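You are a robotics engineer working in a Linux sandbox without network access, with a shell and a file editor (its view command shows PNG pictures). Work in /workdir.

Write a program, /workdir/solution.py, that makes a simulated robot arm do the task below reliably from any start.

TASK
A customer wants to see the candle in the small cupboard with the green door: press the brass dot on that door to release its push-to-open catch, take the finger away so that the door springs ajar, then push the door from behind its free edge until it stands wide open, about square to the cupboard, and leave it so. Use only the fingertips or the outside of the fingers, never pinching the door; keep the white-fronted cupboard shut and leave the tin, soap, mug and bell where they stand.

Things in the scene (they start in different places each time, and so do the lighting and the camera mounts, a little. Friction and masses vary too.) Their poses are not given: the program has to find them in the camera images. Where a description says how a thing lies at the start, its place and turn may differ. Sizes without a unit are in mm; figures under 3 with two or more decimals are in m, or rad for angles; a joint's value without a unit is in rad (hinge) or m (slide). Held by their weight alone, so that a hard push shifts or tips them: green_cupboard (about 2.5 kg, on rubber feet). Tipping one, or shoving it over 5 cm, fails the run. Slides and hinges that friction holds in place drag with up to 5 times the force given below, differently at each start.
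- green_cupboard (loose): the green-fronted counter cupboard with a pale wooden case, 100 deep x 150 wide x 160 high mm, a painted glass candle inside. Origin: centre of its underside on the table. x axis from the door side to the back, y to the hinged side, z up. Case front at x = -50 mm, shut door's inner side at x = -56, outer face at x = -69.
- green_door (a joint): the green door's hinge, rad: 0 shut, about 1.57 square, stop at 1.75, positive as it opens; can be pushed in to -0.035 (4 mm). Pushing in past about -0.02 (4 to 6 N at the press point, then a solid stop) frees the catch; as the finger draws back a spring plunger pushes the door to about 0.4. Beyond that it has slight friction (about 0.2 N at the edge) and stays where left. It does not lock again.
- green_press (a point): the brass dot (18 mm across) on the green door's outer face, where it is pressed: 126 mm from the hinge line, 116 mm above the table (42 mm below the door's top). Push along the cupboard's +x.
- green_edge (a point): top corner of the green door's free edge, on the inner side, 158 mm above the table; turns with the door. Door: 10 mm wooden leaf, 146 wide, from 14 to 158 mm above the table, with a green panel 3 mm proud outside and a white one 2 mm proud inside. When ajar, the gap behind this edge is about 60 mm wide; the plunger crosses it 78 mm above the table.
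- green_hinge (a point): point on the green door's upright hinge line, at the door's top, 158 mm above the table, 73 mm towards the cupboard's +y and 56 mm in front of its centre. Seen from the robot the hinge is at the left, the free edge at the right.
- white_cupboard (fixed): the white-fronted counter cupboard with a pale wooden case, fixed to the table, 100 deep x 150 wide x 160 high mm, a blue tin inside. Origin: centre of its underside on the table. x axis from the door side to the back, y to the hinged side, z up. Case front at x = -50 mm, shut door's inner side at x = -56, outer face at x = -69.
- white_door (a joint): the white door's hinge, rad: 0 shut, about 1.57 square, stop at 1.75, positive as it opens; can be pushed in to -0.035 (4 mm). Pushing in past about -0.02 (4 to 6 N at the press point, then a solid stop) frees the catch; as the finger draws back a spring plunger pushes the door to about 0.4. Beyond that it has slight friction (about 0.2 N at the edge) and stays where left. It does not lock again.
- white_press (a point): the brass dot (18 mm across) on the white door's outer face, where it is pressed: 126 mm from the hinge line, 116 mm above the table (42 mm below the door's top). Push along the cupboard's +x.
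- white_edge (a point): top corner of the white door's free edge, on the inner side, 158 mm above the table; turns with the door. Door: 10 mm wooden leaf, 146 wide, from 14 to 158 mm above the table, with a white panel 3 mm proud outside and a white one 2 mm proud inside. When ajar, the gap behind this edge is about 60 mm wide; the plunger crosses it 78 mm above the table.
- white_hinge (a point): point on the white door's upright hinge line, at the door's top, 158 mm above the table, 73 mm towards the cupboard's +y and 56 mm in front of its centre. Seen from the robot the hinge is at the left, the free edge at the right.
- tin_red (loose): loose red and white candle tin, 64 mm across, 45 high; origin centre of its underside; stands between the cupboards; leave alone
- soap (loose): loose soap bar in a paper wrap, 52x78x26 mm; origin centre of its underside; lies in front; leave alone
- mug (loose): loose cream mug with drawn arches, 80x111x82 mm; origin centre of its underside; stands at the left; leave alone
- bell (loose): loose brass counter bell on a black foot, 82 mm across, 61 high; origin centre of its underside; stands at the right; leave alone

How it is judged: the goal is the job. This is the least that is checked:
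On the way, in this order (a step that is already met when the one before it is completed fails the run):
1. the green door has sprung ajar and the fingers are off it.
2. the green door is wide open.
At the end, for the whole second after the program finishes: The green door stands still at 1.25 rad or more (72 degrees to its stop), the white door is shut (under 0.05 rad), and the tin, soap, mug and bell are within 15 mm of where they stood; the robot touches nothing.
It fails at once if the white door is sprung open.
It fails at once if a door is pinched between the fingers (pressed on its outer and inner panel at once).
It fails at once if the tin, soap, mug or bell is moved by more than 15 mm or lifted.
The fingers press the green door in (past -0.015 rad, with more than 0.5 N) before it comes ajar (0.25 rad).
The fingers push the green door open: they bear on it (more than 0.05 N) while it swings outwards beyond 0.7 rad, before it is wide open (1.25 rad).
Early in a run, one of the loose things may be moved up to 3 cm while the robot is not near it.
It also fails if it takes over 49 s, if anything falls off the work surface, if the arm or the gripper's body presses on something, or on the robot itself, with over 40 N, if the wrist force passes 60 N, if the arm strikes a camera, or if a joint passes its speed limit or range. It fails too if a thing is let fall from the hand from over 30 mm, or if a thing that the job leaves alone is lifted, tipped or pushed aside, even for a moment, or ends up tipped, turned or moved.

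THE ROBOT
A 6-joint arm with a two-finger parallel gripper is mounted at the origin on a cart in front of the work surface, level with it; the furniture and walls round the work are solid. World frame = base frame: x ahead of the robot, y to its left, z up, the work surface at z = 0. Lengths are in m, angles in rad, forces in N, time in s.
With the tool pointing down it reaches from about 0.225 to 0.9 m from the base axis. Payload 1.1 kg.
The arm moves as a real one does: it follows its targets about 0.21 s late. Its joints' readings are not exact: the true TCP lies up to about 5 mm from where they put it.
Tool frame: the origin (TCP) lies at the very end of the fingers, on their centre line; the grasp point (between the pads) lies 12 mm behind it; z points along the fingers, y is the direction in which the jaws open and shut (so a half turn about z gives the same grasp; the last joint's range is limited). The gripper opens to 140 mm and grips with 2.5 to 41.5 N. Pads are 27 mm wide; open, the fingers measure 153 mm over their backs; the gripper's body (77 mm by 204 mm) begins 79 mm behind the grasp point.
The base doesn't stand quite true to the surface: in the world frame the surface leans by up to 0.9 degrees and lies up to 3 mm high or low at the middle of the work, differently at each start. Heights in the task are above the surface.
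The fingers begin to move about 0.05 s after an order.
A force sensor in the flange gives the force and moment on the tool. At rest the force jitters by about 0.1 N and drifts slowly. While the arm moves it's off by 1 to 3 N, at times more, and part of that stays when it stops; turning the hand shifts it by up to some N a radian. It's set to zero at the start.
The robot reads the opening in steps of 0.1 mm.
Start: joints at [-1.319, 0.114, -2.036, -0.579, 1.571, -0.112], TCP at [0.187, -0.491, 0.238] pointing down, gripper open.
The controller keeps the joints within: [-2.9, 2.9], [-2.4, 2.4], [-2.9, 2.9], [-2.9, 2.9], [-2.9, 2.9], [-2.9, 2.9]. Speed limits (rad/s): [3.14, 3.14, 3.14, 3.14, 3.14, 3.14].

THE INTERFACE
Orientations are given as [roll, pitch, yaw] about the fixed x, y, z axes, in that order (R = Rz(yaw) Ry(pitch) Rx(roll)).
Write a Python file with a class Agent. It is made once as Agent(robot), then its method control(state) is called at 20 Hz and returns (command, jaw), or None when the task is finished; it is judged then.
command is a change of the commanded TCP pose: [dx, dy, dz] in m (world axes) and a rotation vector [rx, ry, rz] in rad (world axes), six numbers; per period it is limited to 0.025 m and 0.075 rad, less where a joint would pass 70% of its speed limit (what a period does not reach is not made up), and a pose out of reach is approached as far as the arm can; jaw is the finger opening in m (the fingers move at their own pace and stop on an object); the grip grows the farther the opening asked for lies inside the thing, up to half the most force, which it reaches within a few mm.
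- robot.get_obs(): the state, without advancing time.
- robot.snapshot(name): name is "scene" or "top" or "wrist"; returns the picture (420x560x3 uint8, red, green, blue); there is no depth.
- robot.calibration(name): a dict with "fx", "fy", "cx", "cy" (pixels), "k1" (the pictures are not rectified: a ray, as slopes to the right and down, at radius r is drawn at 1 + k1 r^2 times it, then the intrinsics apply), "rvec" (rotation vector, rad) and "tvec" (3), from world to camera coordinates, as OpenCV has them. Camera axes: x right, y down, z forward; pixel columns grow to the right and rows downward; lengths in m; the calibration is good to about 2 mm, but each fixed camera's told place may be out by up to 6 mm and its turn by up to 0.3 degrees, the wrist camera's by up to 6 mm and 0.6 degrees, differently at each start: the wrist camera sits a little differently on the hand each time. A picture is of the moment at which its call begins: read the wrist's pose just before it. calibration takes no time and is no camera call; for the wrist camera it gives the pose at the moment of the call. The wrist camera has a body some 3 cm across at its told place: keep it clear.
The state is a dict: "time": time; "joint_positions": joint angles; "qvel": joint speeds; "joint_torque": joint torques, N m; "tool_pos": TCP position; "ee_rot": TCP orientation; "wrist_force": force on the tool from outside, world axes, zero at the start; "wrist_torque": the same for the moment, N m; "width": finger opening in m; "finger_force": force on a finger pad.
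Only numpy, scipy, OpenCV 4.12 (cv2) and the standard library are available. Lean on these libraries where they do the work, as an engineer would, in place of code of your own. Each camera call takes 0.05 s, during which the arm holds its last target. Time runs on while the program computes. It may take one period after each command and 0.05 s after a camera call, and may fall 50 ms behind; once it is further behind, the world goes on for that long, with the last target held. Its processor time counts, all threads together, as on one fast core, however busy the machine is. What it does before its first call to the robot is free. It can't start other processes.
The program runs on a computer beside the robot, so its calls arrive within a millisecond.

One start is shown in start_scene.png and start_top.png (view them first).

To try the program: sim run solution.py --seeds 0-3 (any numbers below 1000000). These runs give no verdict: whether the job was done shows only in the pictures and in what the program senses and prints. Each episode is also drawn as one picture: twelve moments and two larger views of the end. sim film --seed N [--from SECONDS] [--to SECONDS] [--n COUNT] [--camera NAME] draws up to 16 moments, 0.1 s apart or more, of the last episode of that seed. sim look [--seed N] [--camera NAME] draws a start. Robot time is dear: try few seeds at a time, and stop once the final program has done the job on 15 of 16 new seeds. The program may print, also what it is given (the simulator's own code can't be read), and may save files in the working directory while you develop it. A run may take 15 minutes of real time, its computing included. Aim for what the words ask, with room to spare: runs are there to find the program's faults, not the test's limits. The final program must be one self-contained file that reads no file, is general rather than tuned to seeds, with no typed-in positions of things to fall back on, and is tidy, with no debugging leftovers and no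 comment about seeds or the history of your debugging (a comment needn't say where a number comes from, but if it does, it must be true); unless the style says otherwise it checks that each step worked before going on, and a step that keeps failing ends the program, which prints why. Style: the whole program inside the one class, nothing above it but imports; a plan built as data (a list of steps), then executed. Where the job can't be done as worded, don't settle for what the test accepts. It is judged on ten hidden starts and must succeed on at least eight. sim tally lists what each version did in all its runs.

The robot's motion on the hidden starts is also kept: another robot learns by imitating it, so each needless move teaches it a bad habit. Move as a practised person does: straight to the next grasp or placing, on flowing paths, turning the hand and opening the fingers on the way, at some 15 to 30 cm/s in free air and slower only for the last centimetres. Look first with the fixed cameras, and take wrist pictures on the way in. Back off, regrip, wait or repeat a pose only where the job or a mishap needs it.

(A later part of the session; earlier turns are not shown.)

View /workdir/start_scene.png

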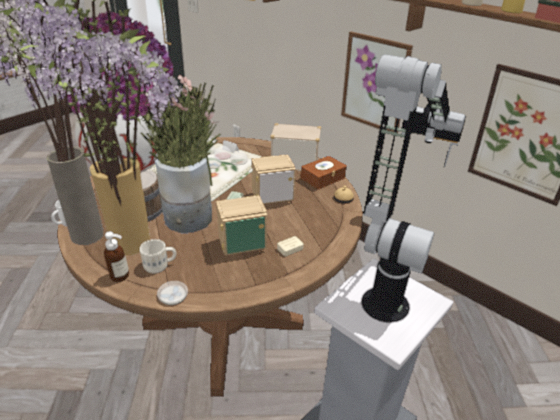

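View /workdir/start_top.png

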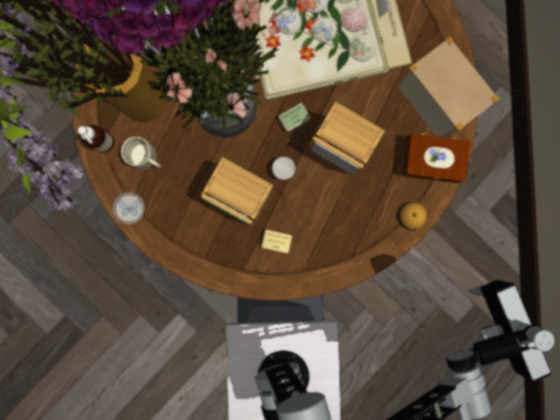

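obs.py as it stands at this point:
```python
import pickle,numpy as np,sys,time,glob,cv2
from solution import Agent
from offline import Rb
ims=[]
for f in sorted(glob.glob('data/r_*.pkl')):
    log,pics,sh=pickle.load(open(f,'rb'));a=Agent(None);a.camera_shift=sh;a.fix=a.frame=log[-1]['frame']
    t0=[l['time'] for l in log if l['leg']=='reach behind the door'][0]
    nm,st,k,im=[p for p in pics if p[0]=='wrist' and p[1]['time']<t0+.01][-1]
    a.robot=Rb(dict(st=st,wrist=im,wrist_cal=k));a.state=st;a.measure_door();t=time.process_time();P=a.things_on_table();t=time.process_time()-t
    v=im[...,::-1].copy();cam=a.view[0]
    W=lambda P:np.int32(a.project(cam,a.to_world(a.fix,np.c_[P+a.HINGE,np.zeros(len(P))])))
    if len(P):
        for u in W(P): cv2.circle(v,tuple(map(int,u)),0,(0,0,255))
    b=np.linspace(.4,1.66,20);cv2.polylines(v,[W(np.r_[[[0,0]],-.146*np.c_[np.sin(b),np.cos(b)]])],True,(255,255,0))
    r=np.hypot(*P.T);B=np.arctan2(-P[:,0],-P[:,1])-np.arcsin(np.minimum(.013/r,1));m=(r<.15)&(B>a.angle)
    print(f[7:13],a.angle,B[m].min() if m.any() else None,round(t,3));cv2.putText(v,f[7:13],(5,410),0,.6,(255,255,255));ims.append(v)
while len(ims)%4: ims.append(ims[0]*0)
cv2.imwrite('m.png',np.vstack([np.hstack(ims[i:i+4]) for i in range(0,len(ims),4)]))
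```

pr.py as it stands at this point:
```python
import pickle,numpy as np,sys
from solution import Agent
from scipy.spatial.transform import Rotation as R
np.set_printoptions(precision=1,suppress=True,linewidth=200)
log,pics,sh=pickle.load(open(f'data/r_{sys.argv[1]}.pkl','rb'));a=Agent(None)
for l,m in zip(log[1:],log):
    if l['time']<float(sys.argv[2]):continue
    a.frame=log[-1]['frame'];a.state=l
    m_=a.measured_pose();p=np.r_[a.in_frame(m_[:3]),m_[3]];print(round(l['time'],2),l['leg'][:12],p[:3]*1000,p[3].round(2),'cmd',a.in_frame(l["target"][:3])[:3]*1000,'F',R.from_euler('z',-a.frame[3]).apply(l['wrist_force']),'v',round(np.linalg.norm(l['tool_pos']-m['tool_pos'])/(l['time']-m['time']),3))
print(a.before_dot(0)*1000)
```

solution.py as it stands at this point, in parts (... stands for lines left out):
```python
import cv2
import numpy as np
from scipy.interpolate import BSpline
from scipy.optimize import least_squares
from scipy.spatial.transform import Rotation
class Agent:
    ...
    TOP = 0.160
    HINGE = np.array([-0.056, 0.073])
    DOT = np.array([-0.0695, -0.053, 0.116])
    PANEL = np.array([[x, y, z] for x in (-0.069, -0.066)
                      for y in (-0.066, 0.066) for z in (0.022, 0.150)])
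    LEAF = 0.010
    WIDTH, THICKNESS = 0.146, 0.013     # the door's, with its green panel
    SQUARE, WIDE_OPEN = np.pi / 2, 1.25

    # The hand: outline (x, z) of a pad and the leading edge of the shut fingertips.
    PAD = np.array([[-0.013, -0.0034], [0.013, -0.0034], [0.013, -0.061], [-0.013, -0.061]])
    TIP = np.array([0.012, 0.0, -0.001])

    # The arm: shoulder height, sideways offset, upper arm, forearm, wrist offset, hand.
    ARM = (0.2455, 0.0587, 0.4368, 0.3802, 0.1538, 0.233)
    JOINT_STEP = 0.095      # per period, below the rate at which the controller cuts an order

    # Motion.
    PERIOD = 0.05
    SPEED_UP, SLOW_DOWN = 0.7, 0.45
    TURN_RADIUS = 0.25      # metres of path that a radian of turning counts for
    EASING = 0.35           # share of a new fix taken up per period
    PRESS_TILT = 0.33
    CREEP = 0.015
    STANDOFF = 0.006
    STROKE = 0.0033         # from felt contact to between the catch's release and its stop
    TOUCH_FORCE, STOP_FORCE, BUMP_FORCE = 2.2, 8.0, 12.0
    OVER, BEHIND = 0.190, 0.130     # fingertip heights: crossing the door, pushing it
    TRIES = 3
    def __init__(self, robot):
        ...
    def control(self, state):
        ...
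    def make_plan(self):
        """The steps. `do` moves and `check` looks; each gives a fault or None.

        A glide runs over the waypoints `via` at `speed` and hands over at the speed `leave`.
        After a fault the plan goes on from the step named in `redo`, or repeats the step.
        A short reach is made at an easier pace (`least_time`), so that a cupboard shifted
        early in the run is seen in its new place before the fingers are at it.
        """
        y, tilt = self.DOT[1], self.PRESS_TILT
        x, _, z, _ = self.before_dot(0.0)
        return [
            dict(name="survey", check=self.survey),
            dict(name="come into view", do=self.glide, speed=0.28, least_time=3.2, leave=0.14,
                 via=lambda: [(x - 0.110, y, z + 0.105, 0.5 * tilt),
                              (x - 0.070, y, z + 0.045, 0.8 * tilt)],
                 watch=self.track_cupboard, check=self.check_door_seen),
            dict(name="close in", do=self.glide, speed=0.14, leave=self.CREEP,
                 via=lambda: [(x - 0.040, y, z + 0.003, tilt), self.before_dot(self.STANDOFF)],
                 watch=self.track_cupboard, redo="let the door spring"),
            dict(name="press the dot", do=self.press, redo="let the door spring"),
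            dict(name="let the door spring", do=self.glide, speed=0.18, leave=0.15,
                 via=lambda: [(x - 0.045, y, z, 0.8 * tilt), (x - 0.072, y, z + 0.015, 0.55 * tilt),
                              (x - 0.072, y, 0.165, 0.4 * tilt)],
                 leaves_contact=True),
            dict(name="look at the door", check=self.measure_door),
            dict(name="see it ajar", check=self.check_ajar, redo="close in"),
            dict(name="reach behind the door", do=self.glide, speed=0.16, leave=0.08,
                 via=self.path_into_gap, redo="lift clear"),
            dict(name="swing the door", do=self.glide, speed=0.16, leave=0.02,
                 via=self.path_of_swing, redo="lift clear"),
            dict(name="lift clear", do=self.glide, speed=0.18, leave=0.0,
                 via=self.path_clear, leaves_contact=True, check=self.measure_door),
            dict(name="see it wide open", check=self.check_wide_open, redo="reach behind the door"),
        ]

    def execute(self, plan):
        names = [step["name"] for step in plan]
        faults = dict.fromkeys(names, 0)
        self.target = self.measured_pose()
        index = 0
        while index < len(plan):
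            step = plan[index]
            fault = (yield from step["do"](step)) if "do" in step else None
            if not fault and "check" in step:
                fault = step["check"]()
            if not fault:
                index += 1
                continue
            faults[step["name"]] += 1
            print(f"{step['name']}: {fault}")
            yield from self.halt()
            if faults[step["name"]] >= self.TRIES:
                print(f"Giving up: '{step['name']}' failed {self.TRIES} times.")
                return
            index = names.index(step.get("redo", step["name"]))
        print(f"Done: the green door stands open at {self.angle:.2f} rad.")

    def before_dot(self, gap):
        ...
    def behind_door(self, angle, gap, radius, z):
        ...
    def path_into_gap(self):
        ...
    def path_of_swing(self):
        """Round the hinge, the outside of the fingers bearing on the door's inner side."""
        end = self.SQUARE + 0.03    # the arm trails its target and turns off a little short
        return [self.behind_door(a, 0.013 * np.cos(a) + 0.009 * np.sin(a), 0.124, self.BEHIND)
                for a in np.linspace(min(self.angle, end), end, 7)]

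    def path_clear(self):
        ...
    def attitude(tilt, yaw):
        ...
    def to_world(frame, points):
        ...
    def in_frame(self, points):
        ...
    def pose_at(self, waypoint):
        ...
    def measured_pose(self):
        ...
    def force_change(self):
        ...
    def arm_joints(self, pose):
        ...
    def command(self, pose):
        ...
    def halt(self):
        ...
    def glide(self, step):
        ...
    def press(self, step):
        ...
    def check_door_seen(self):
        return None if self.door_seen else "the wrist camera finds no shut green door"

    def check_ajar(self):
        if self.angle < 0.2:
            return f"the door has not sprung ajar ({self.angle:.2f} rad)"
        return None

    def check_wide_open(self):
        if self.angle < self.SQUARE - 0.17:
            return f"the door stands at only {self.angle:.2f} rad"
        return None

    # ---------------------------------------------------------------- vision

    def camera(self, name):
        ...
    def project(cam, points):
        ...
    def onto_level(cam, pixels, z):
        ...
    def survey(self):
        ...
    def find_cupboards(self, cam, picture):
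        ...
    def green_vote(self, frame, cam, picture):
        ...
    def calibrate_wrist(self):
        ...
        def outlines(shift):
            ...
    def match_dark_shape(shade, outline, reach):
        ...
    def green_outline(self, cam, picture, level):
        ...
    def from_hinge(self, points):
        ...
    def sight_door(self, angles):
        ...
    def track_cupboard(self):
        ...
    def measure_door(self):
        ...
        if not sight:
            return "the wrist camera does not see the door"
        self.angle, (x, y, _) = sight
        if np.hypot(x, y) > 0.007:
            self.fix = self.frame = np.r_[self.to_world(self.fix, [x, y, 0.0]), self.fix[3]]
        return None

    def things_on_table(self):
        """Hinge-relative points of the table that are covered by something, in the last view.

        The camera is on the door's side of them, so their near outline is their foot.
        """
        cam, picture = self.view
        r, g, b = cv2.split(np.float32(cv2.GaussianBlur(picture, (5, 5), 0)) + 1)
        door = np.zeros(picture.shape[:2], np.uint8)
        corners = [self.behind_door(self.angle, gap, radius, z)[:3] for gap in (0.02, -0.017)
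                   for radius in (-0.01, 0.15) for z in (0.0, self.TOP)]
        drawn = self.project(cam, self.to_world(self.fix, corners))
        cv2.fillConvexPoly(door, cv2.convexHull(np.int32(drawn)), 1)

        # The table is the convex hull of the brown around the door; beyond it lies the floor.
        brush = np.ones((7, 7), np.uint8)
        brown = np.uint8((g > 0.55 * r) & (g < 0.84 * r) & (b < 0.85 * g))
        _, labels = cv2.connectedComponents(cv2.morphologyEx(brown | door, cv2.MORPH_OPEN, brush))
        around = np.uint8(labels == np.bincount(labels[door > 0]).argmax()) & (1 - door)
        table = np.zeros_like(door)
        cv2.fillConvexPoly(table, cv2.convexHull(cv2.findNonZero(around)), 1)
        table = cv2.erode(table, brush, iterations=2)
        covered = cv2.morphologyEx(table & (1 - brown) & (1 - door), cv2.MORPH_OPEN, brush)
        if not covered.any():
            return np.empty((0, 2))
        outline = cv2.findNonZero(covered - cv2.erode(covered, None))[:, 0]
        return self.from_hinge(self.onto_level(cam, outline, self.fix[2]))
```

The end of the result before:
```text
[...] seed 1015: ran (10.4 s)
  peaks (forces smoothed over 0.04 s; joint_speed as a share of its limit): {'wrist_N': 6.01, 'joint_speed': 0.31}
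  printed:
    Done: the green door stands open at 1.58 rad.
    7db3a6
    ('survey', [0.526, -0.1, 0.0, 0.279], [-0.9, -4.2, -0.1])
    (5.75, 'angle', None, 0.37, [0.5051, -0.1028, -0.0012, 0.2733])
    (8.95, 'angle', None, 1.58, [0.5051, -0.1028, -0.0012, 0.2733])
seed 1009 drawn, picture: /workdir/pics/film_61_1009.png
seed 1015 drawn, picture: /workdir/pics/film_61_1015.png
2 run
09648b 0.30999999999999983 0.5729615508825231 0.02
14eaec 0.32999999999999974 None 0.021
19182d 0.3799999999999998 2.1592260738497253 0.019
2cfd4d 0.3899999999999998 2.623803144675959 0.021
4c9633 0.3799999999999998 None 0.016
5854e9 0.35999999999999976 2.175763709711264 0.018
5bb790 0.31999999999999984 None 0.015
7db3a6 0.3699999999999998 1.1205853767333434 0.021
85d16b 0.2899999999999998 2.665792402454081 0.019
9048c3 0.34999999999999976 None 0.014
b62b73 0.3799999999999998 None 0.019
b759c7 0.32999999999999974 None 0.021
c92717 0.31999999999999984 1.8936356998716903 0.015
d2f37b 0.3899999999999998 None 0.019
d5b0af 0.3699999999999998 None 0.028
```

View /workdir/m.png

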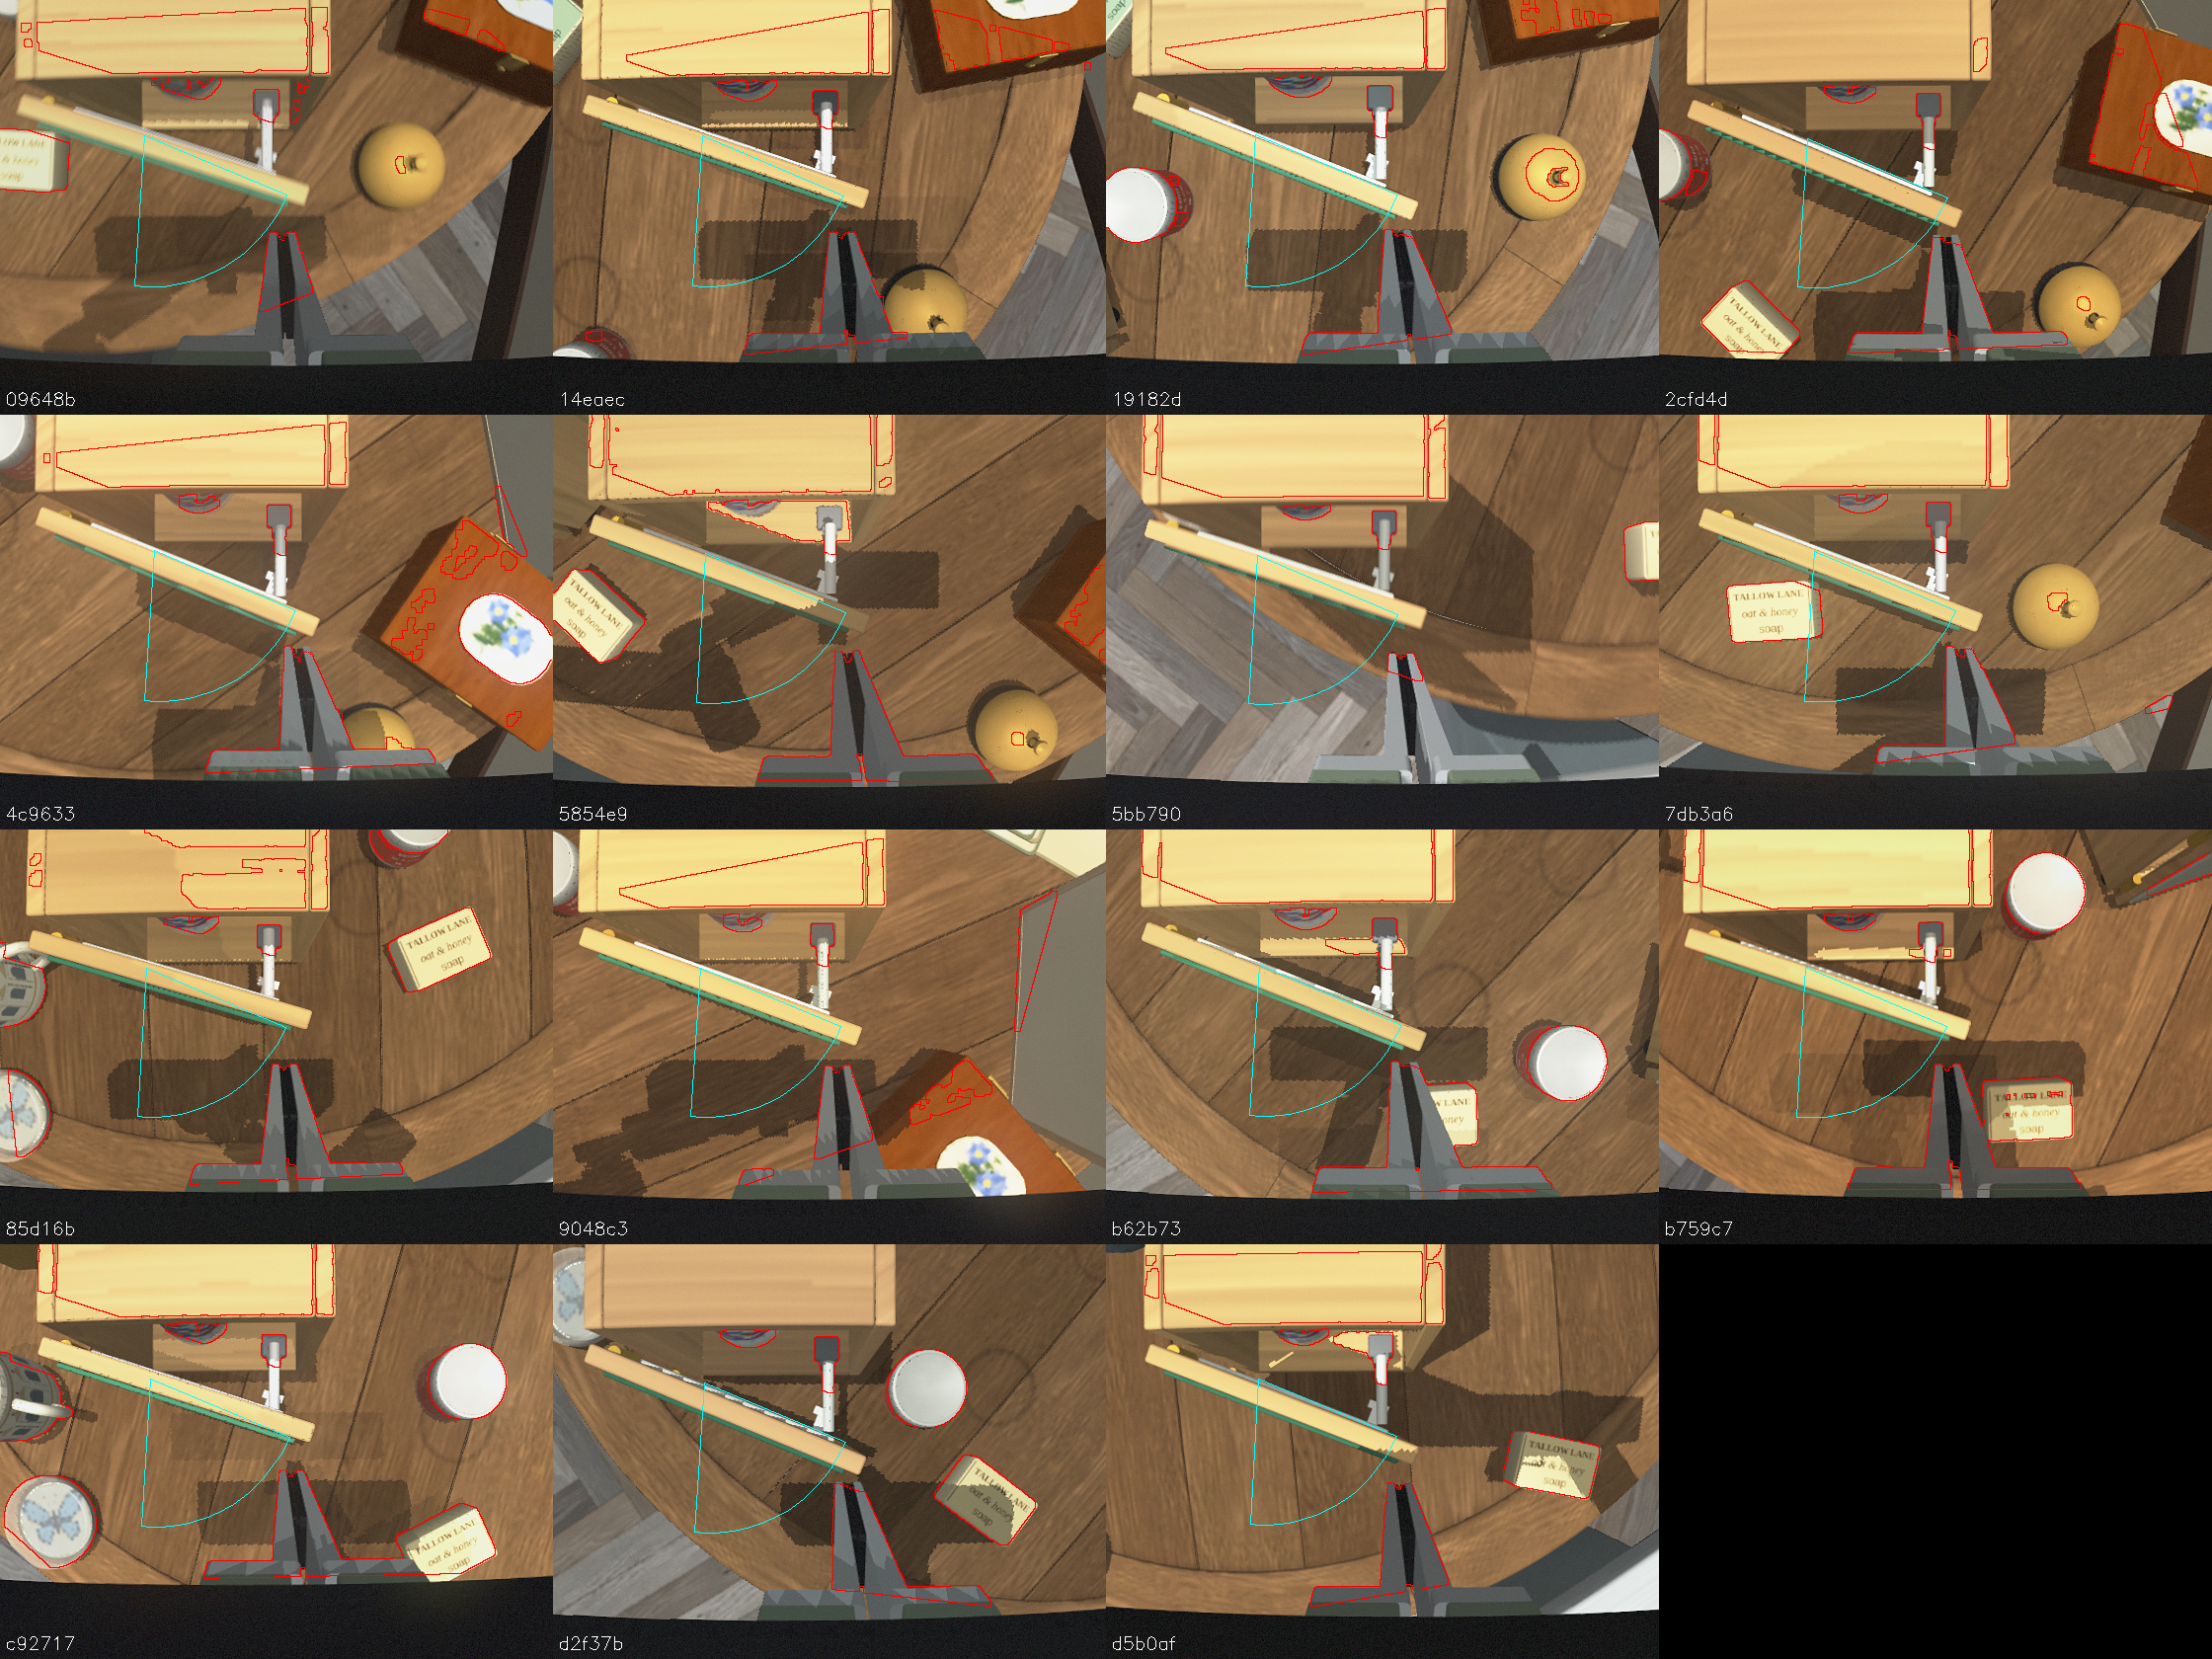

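```bash
cd /workdir; python3 - <<'E'
s=open('solution.py').read()
def rep(a,b):
    global s
    assert s.count(a)==1,a
    s=s.replace(a,b)
i=s.index('    def things_on_table')
s=s[:i]+'''    def things_on_table(self):
        """Outlines, from the hinge, of what covers the table in the last view of the door.

        The camera is on the door's side of these things, so their near outline is their foot.
        """
        cam, picture = self.view
        door = [self.behind_door(self.angle, gap, radius, z)[:3] for gap in (0.02, -0.017)
                for radius in (-0.01, 0.15) for z in (0.0, self.TOP)]
        fingers = Rotation.from_euler("xyz", self.state["ee_rot"]).apply(self.FINGERS)
        known = np.zeros(picture.shape[:2], np.uint8)
        for corners in (self.to_world(self.fix, door), fingers + self.state["tool_pos"]):
            cv2.fillConvexPoly(known, cv2.convexHull(np.int32(self.project(cam, corners))), 1)

        # The table is the convex hull of the brown around the door; beyond it lies the floor.
        r, g, b = cv2.split(np.float32(cv2.GaussianBlur(picture, (5, 5), 0)))
        brown = np.uint8((g > 0.55 * r) & (g < 0.84 * r) & (b < 0.85 * g))
        brush = np.ones((7, 7), np.uint8)
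        _, labels = cv2.connectedComponents(cv2.morphologyEx(brown | known, cv2.MORPH_OPEN, brush))
        around = np.uint8(labels == np.bincount(labels[known > 0]).argmax()) & (1 - known)
        table = np.zeros_like(known)
        if around.any():
            cv2.fillConvexPoly(table, cv2.convexHull(cv2.findNonZero(around)), 1)
        table = cv2.erode(table, brush, iterations=2)
        covered = cv2.morphologyEx(table & (1 - brown) & (1 - known), cv2.MORPH_OPEN, brush)
        if not covered.any():
            return np.empty((0, 2))
        outline = cv2.findNonZero(covered - cv2.erode(covered, None))[:, 0]
        return self.from_hinge(self.onto_level(cam, outline, self.fix[2]))

    def measure_room(self):
        """Set the door's goal: square, or just short of anything that stands in its swing."""
        x, y = self.things_on_table().T
        radius = np.maximum(np.hypot(x, y), 0.02)
        meets = np.arctan2(-x, -y) - np.arcsin((self.THICKNESS + 0.003) / radius)
        in_swing = (radius < self.WIDTH) & (meets > self.angle)
        self.goal = float(np.min(meets[in_swing], initial=self.SQUARE))
        return None
'''
rep('''    # The hand: outline (x, z) of a pad and the leading edge of the shut fingertips.
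''','''    # The hand: outline (x, z) of a pad; leading edge of the shut fingers, and a box round them.
''')
rep('''    TIP = np.array([0.012, 0.0, -0.001])
''','''    TIP = np.array([0.012, 0.0, -0.001])
    FINGERS = np.array([[x, y, z] for x in (-0.018, 0.018)
                        for y in (-0.014, 0.014) for z in (-0.075, 0.002)])
''')
rep('''check=self.check_ajar, redo="close in"),
''','''check=self.check_ajar, redo="close in"),
            dict(name="see what room it has", check=self.measure_room),
''')
rep('dict(name="see it wide open", check=self.check_wide_open,','dict(name="see it open", check=self.check_open,')
rep('''    def check_wide_open(self):
        if self.angle < self.SQUARE - 0.17:''','''    def check_open(self):
        if self.angle < min(self.goal - 0.05, self.SQUARE - 0.17):''')
rep("end = self.SQUARE + 0.03    #","end = self.goal + 0.03      #")
rep('''        print(f"Done: the green door stands open at {self.angle:.2f} rad.")
''','''        if self.goal < self.SQUARE:
            print("Something that is to be left alone stands in the door's swing.")
        verdict = "Done" if self.angle >= self.WIDE_OPEN else "Not wide open"
        print(f"{verdict}: the green door stands at {self.angle:.2f} rad.")
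''')
open('solution.py','w').write(s)
E
sed -i 's/^    print(f\[7:13\],a.angle.*round(t,3));/    a.measure_room();print(f[7:13],round(a.goal,2),end=" | ");/' obs.py; python3 obs.py; echo; awk 'length>100{print FNR}' solution.py; sim run solution.py --seeds 1015 | grep -v printed; sim tally | tail -1
```

```text
09648b 1.57 | 14eaec 1.57 | 19182d 1.57 | 2cfd4d 1.57 | 4c9633 1.57 | 5854e9 1.57 | 5bb790 1.57 | 7db3a6 1.03 | 85d16b 1.57 | 9048c3 1.57 | b62b73 1.57 | b759c7 1.57 | c92717 1.57 | d2f37b 1.57 | d5b0af 1.57 | 
seed 1015: ran (10.1 s)
  peaks (forces smoothed over 0.04 s; joint_speed as a share of its limit): {'wrist_N': 5.97, 'joint_speed': 0.31}
    Something that is to be left alone stands in the door's swing.
    Not wide open: the green door stands at 1.05 rad.
seed 1015 drawn, picture: /workdir/pics/film_62_1015.png
1 run
version 12, solution.py as it stands: 1 runs, on seeds 1015; peak wrist force 6 N, highest fall 0 mm, largest shift of a thing to be left alone 3 mm
```

```bash
cd /workdir; python3 - <<'E'
s=open('solution.py').read()
def rep(a,b):
    global s
    assert s.count(a)==1,a
    s=s.replace(a,b)
rep("brush = np.ones((7, 7), np.uint8)\n        _, labels","brush = np.ones((5, 5), np.uint8)\n        _, labels")
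rep("cv2.erode(table, brush, iterations=2)","cv2.erode(table, brush, iterations=3)")
rep("self.THICKNESS + 0.003","self.THICKNESS + 0.004")
rep('''initial=self.SQUARE))
''','''initial=self.SQUARE))
        if self.goal < self.WIDE_OPEN:      # the door may hide the nearest corner: keep well off
            self.goal = max(self.goal - 0.15, self.angle)
''')
open('solution.py','w').write(s)
E
python3 obs.py; echo; sim run solution.py --seeds 1015 | grep -v -e printed -e drawn; sim tally | tail -1; sim run solution.py --seeds 2000-2007 | grep -v -e printed -e drawn; sim tally | tail -1
```

```text
09648b 1.57 | 14eaec 1.57 | 19182d 1.57 | 2cfd4d 1.57 | 4c9633 1.57 | 5854e9 1.57 | 5bb790 1.57 | 7db3a6 0.85 | 85d16b 1.57 | 9048c3 1.57 | b62b73 1.57 | b759c7 1.57 | c92717 1.57 | d2f37b 1.57 | d5b0af 1.57 | 
seed 1015: ran (10.05 s)
  peaks (forces smoothed over 0.04 s; joint_speed as a share of its limit): {'wrist_N': 5.97, 'joint_speed': 0.31}
    Something that is to be left alone stands in the door's swing.
    Not wide open: the green door stands at 0.88 rad.
1 run
version 13, solution.py as it stands: 1 runs, on seeds 1015; peak wrist force 6 N, highest fall 0 mm, largest shift of a thing to be left alone 0 mm
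seed 2000: ran (8.15 s)
  peaks (forces smoothed over 0.04 s; joint_speed as a share of its limit): {'wrist_N': 10.7, 'joint_speed': 0.38}
    look at the door: the wrist camera does not see the door
    look at the door: the wrist camera does not see the door
    look at the door: the wrist camera does not see the door
    Giving up: 'look at the door' failed 3 times.
seed 2001: ran (10.4 s)
  peaks (forces smoothed over 0.04 s; joint_speed as a share of its limit): {'wrist_N': 5.72, 'joint_speed': 0.25}
    Done: the green door stands at 1.57 rad.
seed 2002: ran (10.15 s)
  peaks (forces smoothed over 0.04 s; joint_speed as a share of its limit): {'wrist_N': 6.65, 'joint_speed': 0.38}
    Done: the green door stands at 1.58 rad.
seed 2003: ran (10.87 s, 0.07 s of it while the program computed)
  peaks (forces smoothed over 0.04 s; joint_speed as a share of its limit): {'wrist_N': 5.7, 'joint_speed': 0.16}
    Done: the green door stands at 1.57 rad.
seed 2004: ran (10.0 s)
  peaks (forces smoothed over 0.04 s; joint_speed as a share of its limit): {'wrist_N': 5.71, 'joint_speed': 0.28}
    Done: the green door stands at 1.57 rad.
seed 2005: ran (10.65 s)
  peaks (forces smoothed over 0.04 s; joint_speed as a share of its limit): {'wrist_N': 6.32, 'joint_speed': 0.34}
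    Done: the green door stands at 1.56 rad.
seed 2006: ran (10.65 s)
  peaks (forces smoothed over 0.04 s; joint_speed as a share of its limit): {'wrist_N': 6.81, 'joint_speed': 0.44}
    Done: the green door stands at 1.56 rad.
seed 2007: ran (9.7 s)
  peaks (forces smoothed over 0.04 s; joint_speed as a share of its limit): {'wrist_N': 5.97, 'joint_speed': 0.37}
    Done: the green door stands at 1.57 rad.
8 run
version 13, solution.py as it stands: 9 runs, on seeds 1015,2000-2007; peak wrist force 11 N, highest fall 0 mm, largest shift of a thing to be left alone 0 mm
```

```bash
cd /workdir; python3 mkdbg.py; sim run dbg.py --seeds 2000 | tee o.txt; n=$(grep -E '^ +[0-9a-f]{6}$' o.txt); python3 pr.py $n 4.3 2>/dev/null| head -40; python3 - $n <<'E'
import pickle,cv2,numpy as np,sys
log,pics,sh=pickle.load(open(f'data/r_{sys.argv[1]}.pkl','rb'));o=[]
for p in [p for p in pics if p[0]=='wrist'][-5:-1]:
    im=p[3];r,g,b=cv2.split(np.float32(cv2.GaussianBlur(im,(3,3),.6)));m=(g>35)&(r<.86*g)&(b<.89*g)
    z=lambda x:cv2.resize(x[40:260,:420,::-1],None,fx=2,fy=2)
    o.append(np.hstack([z(im),z(np.uint8(np.where(m[...,None],[255,0,0],im)))]))
cv2.imwrite('m.png',np.vstack(o))
E
```

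View /workdir/m.png

```text
seed 2000: ran (8.25 s)
  peaks (forces smoothed over 0.04 s; joint_speed as a share of its limit): {'wrist_N': 10.55, 'joint_speed': 0.38}
  printed:
    look at the door: the wrist camera does not see the door
    look at the door: the wrist camera does not see the door
    look at the door: the wrist camera does not see the door
    Giving up: 'look at the door' failed 3 times.
    ea09c8
    ('survey', [0.538, -0.188, 0.0, -0.279], [-1.4, 1.3, 1.1])
    (2.2, 'fix', [0.5477, -0.1938, 0.0, -0.3053])
    (2.45, 'fix', [0.5599, -0.1549, 0.0, -0.3073])
    (2.7, 'MISS', [0.5599, -0.1549, 0.0, -0.3073])
    (2.95, 'MISS', [0.5599, -0.1549, 0.0, -0.3073])
    (3.2, 'MISS', [0.5599, -0.1549, 0.0, -0.3073])
    (3.45, 'MISS', [0.5599, -0.1549, 0.0, -0.3073])
    (3.7, 'MISS', [0.5599, -0.1549, 0.0, -0.3073])
    (3.95, 'MISS', [0.5599, -0.1549, 0.0, -0.3073])
    (5.2, 'angle', 'the wrist camera does not see the door', 0.0, [0.5599, -0.1549, 0.0, -0.3073])
    (5.75, 'angle', 'the wrist camera does not see the door', 0.0, [0.5599, -0.1549, 0.0, -0.3073])
    (6.3, 'angle', 'the wrist camera does not see the door', 0.0, [0.5599, -0.1549, 0.0, -0.3073])
seed 2000 drawn, picture: /workdir/pics/film_72_2000.png
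1 run
4.3 press the do [-81.5 -53.7 112.3] 0.33 cmd [-78.3 -53.  111.2] F [2.3 0.2 0.3] v 0.014
4.35 press the do [-80.8 -53.7 112.2] 0.33 cmd [-77.5 -53.  111.2] F [2.4 0.1 0.1] v 0.014
4.4 press the do [-80.  -53.7 112.1] 0.33 cmd [-76.8 -53.  111.2] F [1.8 0.4 0.8] v 0.015
4.45 press the do [-79.6 -53.7 111.9] 0.33 cmd [-76.  -53.  111.2] F [-2.8  0.2  4.7] v 0.009
4.5 let the door [-79.3 -53.7 111.8] 0.33 cmd [-77.8 -53.  111.2] F [-5.5 -0.1  7.4] v 0.006
4.55 let the door [-78.9 -53.8 111.8] 0.33 cmd [-81.3 -53.  111.2] F [-5.6 -0.3  7.2] v 0.01
4.6 let the door [-78.4 -53.8 111.8] 0.33 cmd [-86.5 -53.  111.4] F [-5.5 -0.6  7.1] v 0.01
4.65 let the door [-78.3 -53.8 111.8] 0.33 cmd [-93.5 -53.  111.9] F [-2.6 -0.8  6.4] v 0.002
4.7 let the door [-78.8 -53.8 111.7] 0.33 cmd [-102.2  -53.   112.9] F [-0.6 -0.7  5.1] v 0.009
4.75 let the door [-80.7 -53.5 111.8] 0.32 cmd [-111.   -53.   114.6] F [-0.2 -0.5  4. ] v 0.038
4.8 let the door [-84.6 -52.9 111.7] 0.32 cmd [-119.7  -53.   117.1] F [1.7 1.1 2. ] v 0.079
4.85 let the door [-90.4 -52.5 111.8] 0.31 cmd [-127.9  -53.   120.6] F [3.2 1.2 0. ] v 0.116
4.9 let the door [-97.2 -52.7 112.5] 0.3 cmd [-135.5  -53.   125.5] F [2.9 0.3 0.1] v 0.138
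4.95 let the door [-104.4  -52.8  114.1] 0.28 cmd [-142.   -53.   131.7] F [ 2.5  0.2 -0.4] v 0.147
5.0 let the door [-111.9  -53.   116.4] 0.27 cmd [-147.   -53.   139.1] F [ 2.4  0.3 -0.1] v 0.156
5.05 let the door [-119.4  -53.   119.4] 0.25 cmd [-150.3  -53.   147.5] F [ 1.5  0.5 -1.1] v 0.163
5.1 let the door [-126.6  -53.   123.4] 0.23 cmd [-152.   -53.   156.3] F [ 2.9 -0.5 -0.2] v 0.164
5.15 let the door [-133.   -53.1  128.5] 0.21 cmd [-152.5  -53.   164.4] F [2.6 0.7 0.2] v 0.164
5.2 let the door [-138.9  -52.9  134.4] 0.19 cmd [-152.5  -53.   164.4] F [ 1.   0.5 -0.3] v 0.166
5.3 let the door [-145.7  -53.   148.8] 0.17 cmd [-152.5  -53.   164.4] F [ 2.1 -0.1  0.3] v 0.16
5.35 let the door [-147.2  -53.3  155.3] 0.16 cmd [-152.5  -53.   164.4] F [ 2.5 -0.   1.4] v 0.133
5.4 let the door [-148.4  -53.4  159.6] 0.15 cmd [-152.5  -53.   164.4] F [ 2.7 -0.1  0.5] v 0.09
5.45 let the door [-149.7  -53.4  162. ] 0.15 cmd [-152.5  -53.   164.4] F [3.1 0.2 1.1] v 0.054
5.5 let the door [-150.7  -53.3  163.2] 0.14 cmd [-152.5  -53.   164.4] F [2.8 0.2 1. ] v 0.032
5.55 let the door [-151.5  -53.3  163.7] 0.14 cmd [-152.5  -53.   164.4] F [ 2.6 -0.1  0.3] v 0.018
5.6 let the door [-152.   -53.2  163.8] 0.14 cmd [-152.5  -53.   164.4] F [ 2.7  0.  -0. ] v 0.01
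5.65 let the door [-152.2  -53.2  163.9] 0.14 cmd [-152.5  -53.   164.4] F [ 2.8 -0.2  0.4] v 0.006
5.7 let the door [-152.4  -53.2  163.9] 0.13 cmd [-152.5  -53.   164.4] F [2.5 0.1 0.1] v 0.003
5.75 let the door [-152.4  -53.2  164.1] 0.13 cmd [-152.4  -53.2  164.1] F [ 2.6 -0.   0.2] v 0.003
5.85 let the door [-152.4  -53.3  164.4] 0.13 cmd [-152.4  -53.2  164.1] F [2.7 0.2 0.4] v 0.003
5.9 let the door [-152.3  -53.3  164.5] 0.13 cmd [-152.4  -53.2  164.1] F [2.8 0.  0.5] v 0.003
5.95 let the door [-152.3  -53.3  164.6] 0.13 cmd [-152.4  -53.2  164.1] F [2.7 0.1 0.6] v 0.003
6.0 let the door [-152.3  -53.4  164.8] 0.13 cmd [-152.4  -53.2  164.1] F [2.8 0.2 0.4] v 0.003
6.05 let the door [-152.2  -53.5  164.8] 0.13 cmd [-152.4  -53.2  164.1] F [2.9 0.2 0.4] v 0.002
6.1 let the door [-152.2  -53.5  164.9] 0.13 cmd [-152.4  -53.2  164.1] F [2.8 0.4 0.4] v 0.002
6.15 let the door [-152.2  -53.6  165. ] 0.13 cmd [-152.4  -53.2  164.1] F [2.7 0.5 0.2] v 0.001
6.2 let the door [-152.2  -53.6  165. ] 0.13 cmd [-152.4  -53.2  164.1] F [2.8 0.4 0.4] v 0.001
6.25 let the door [-152.2  -53.6  165.1] 0.13 cmd [-152.4  -53.2  164.1] F [2.6 0.4 0.3] v 0.001
6.3 let the door [-152.2  -53.6  165.1] 0.13 cmd [-152.2  -53.6  165.1] F [2.7 0.4 0.3] v 0.0
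6.4 let the door [-152.1  -53.7  165.1] 0.13 cmd [-152.2  -53.6  165.1] F [2.8 0.4 0.5] v 0.001
```

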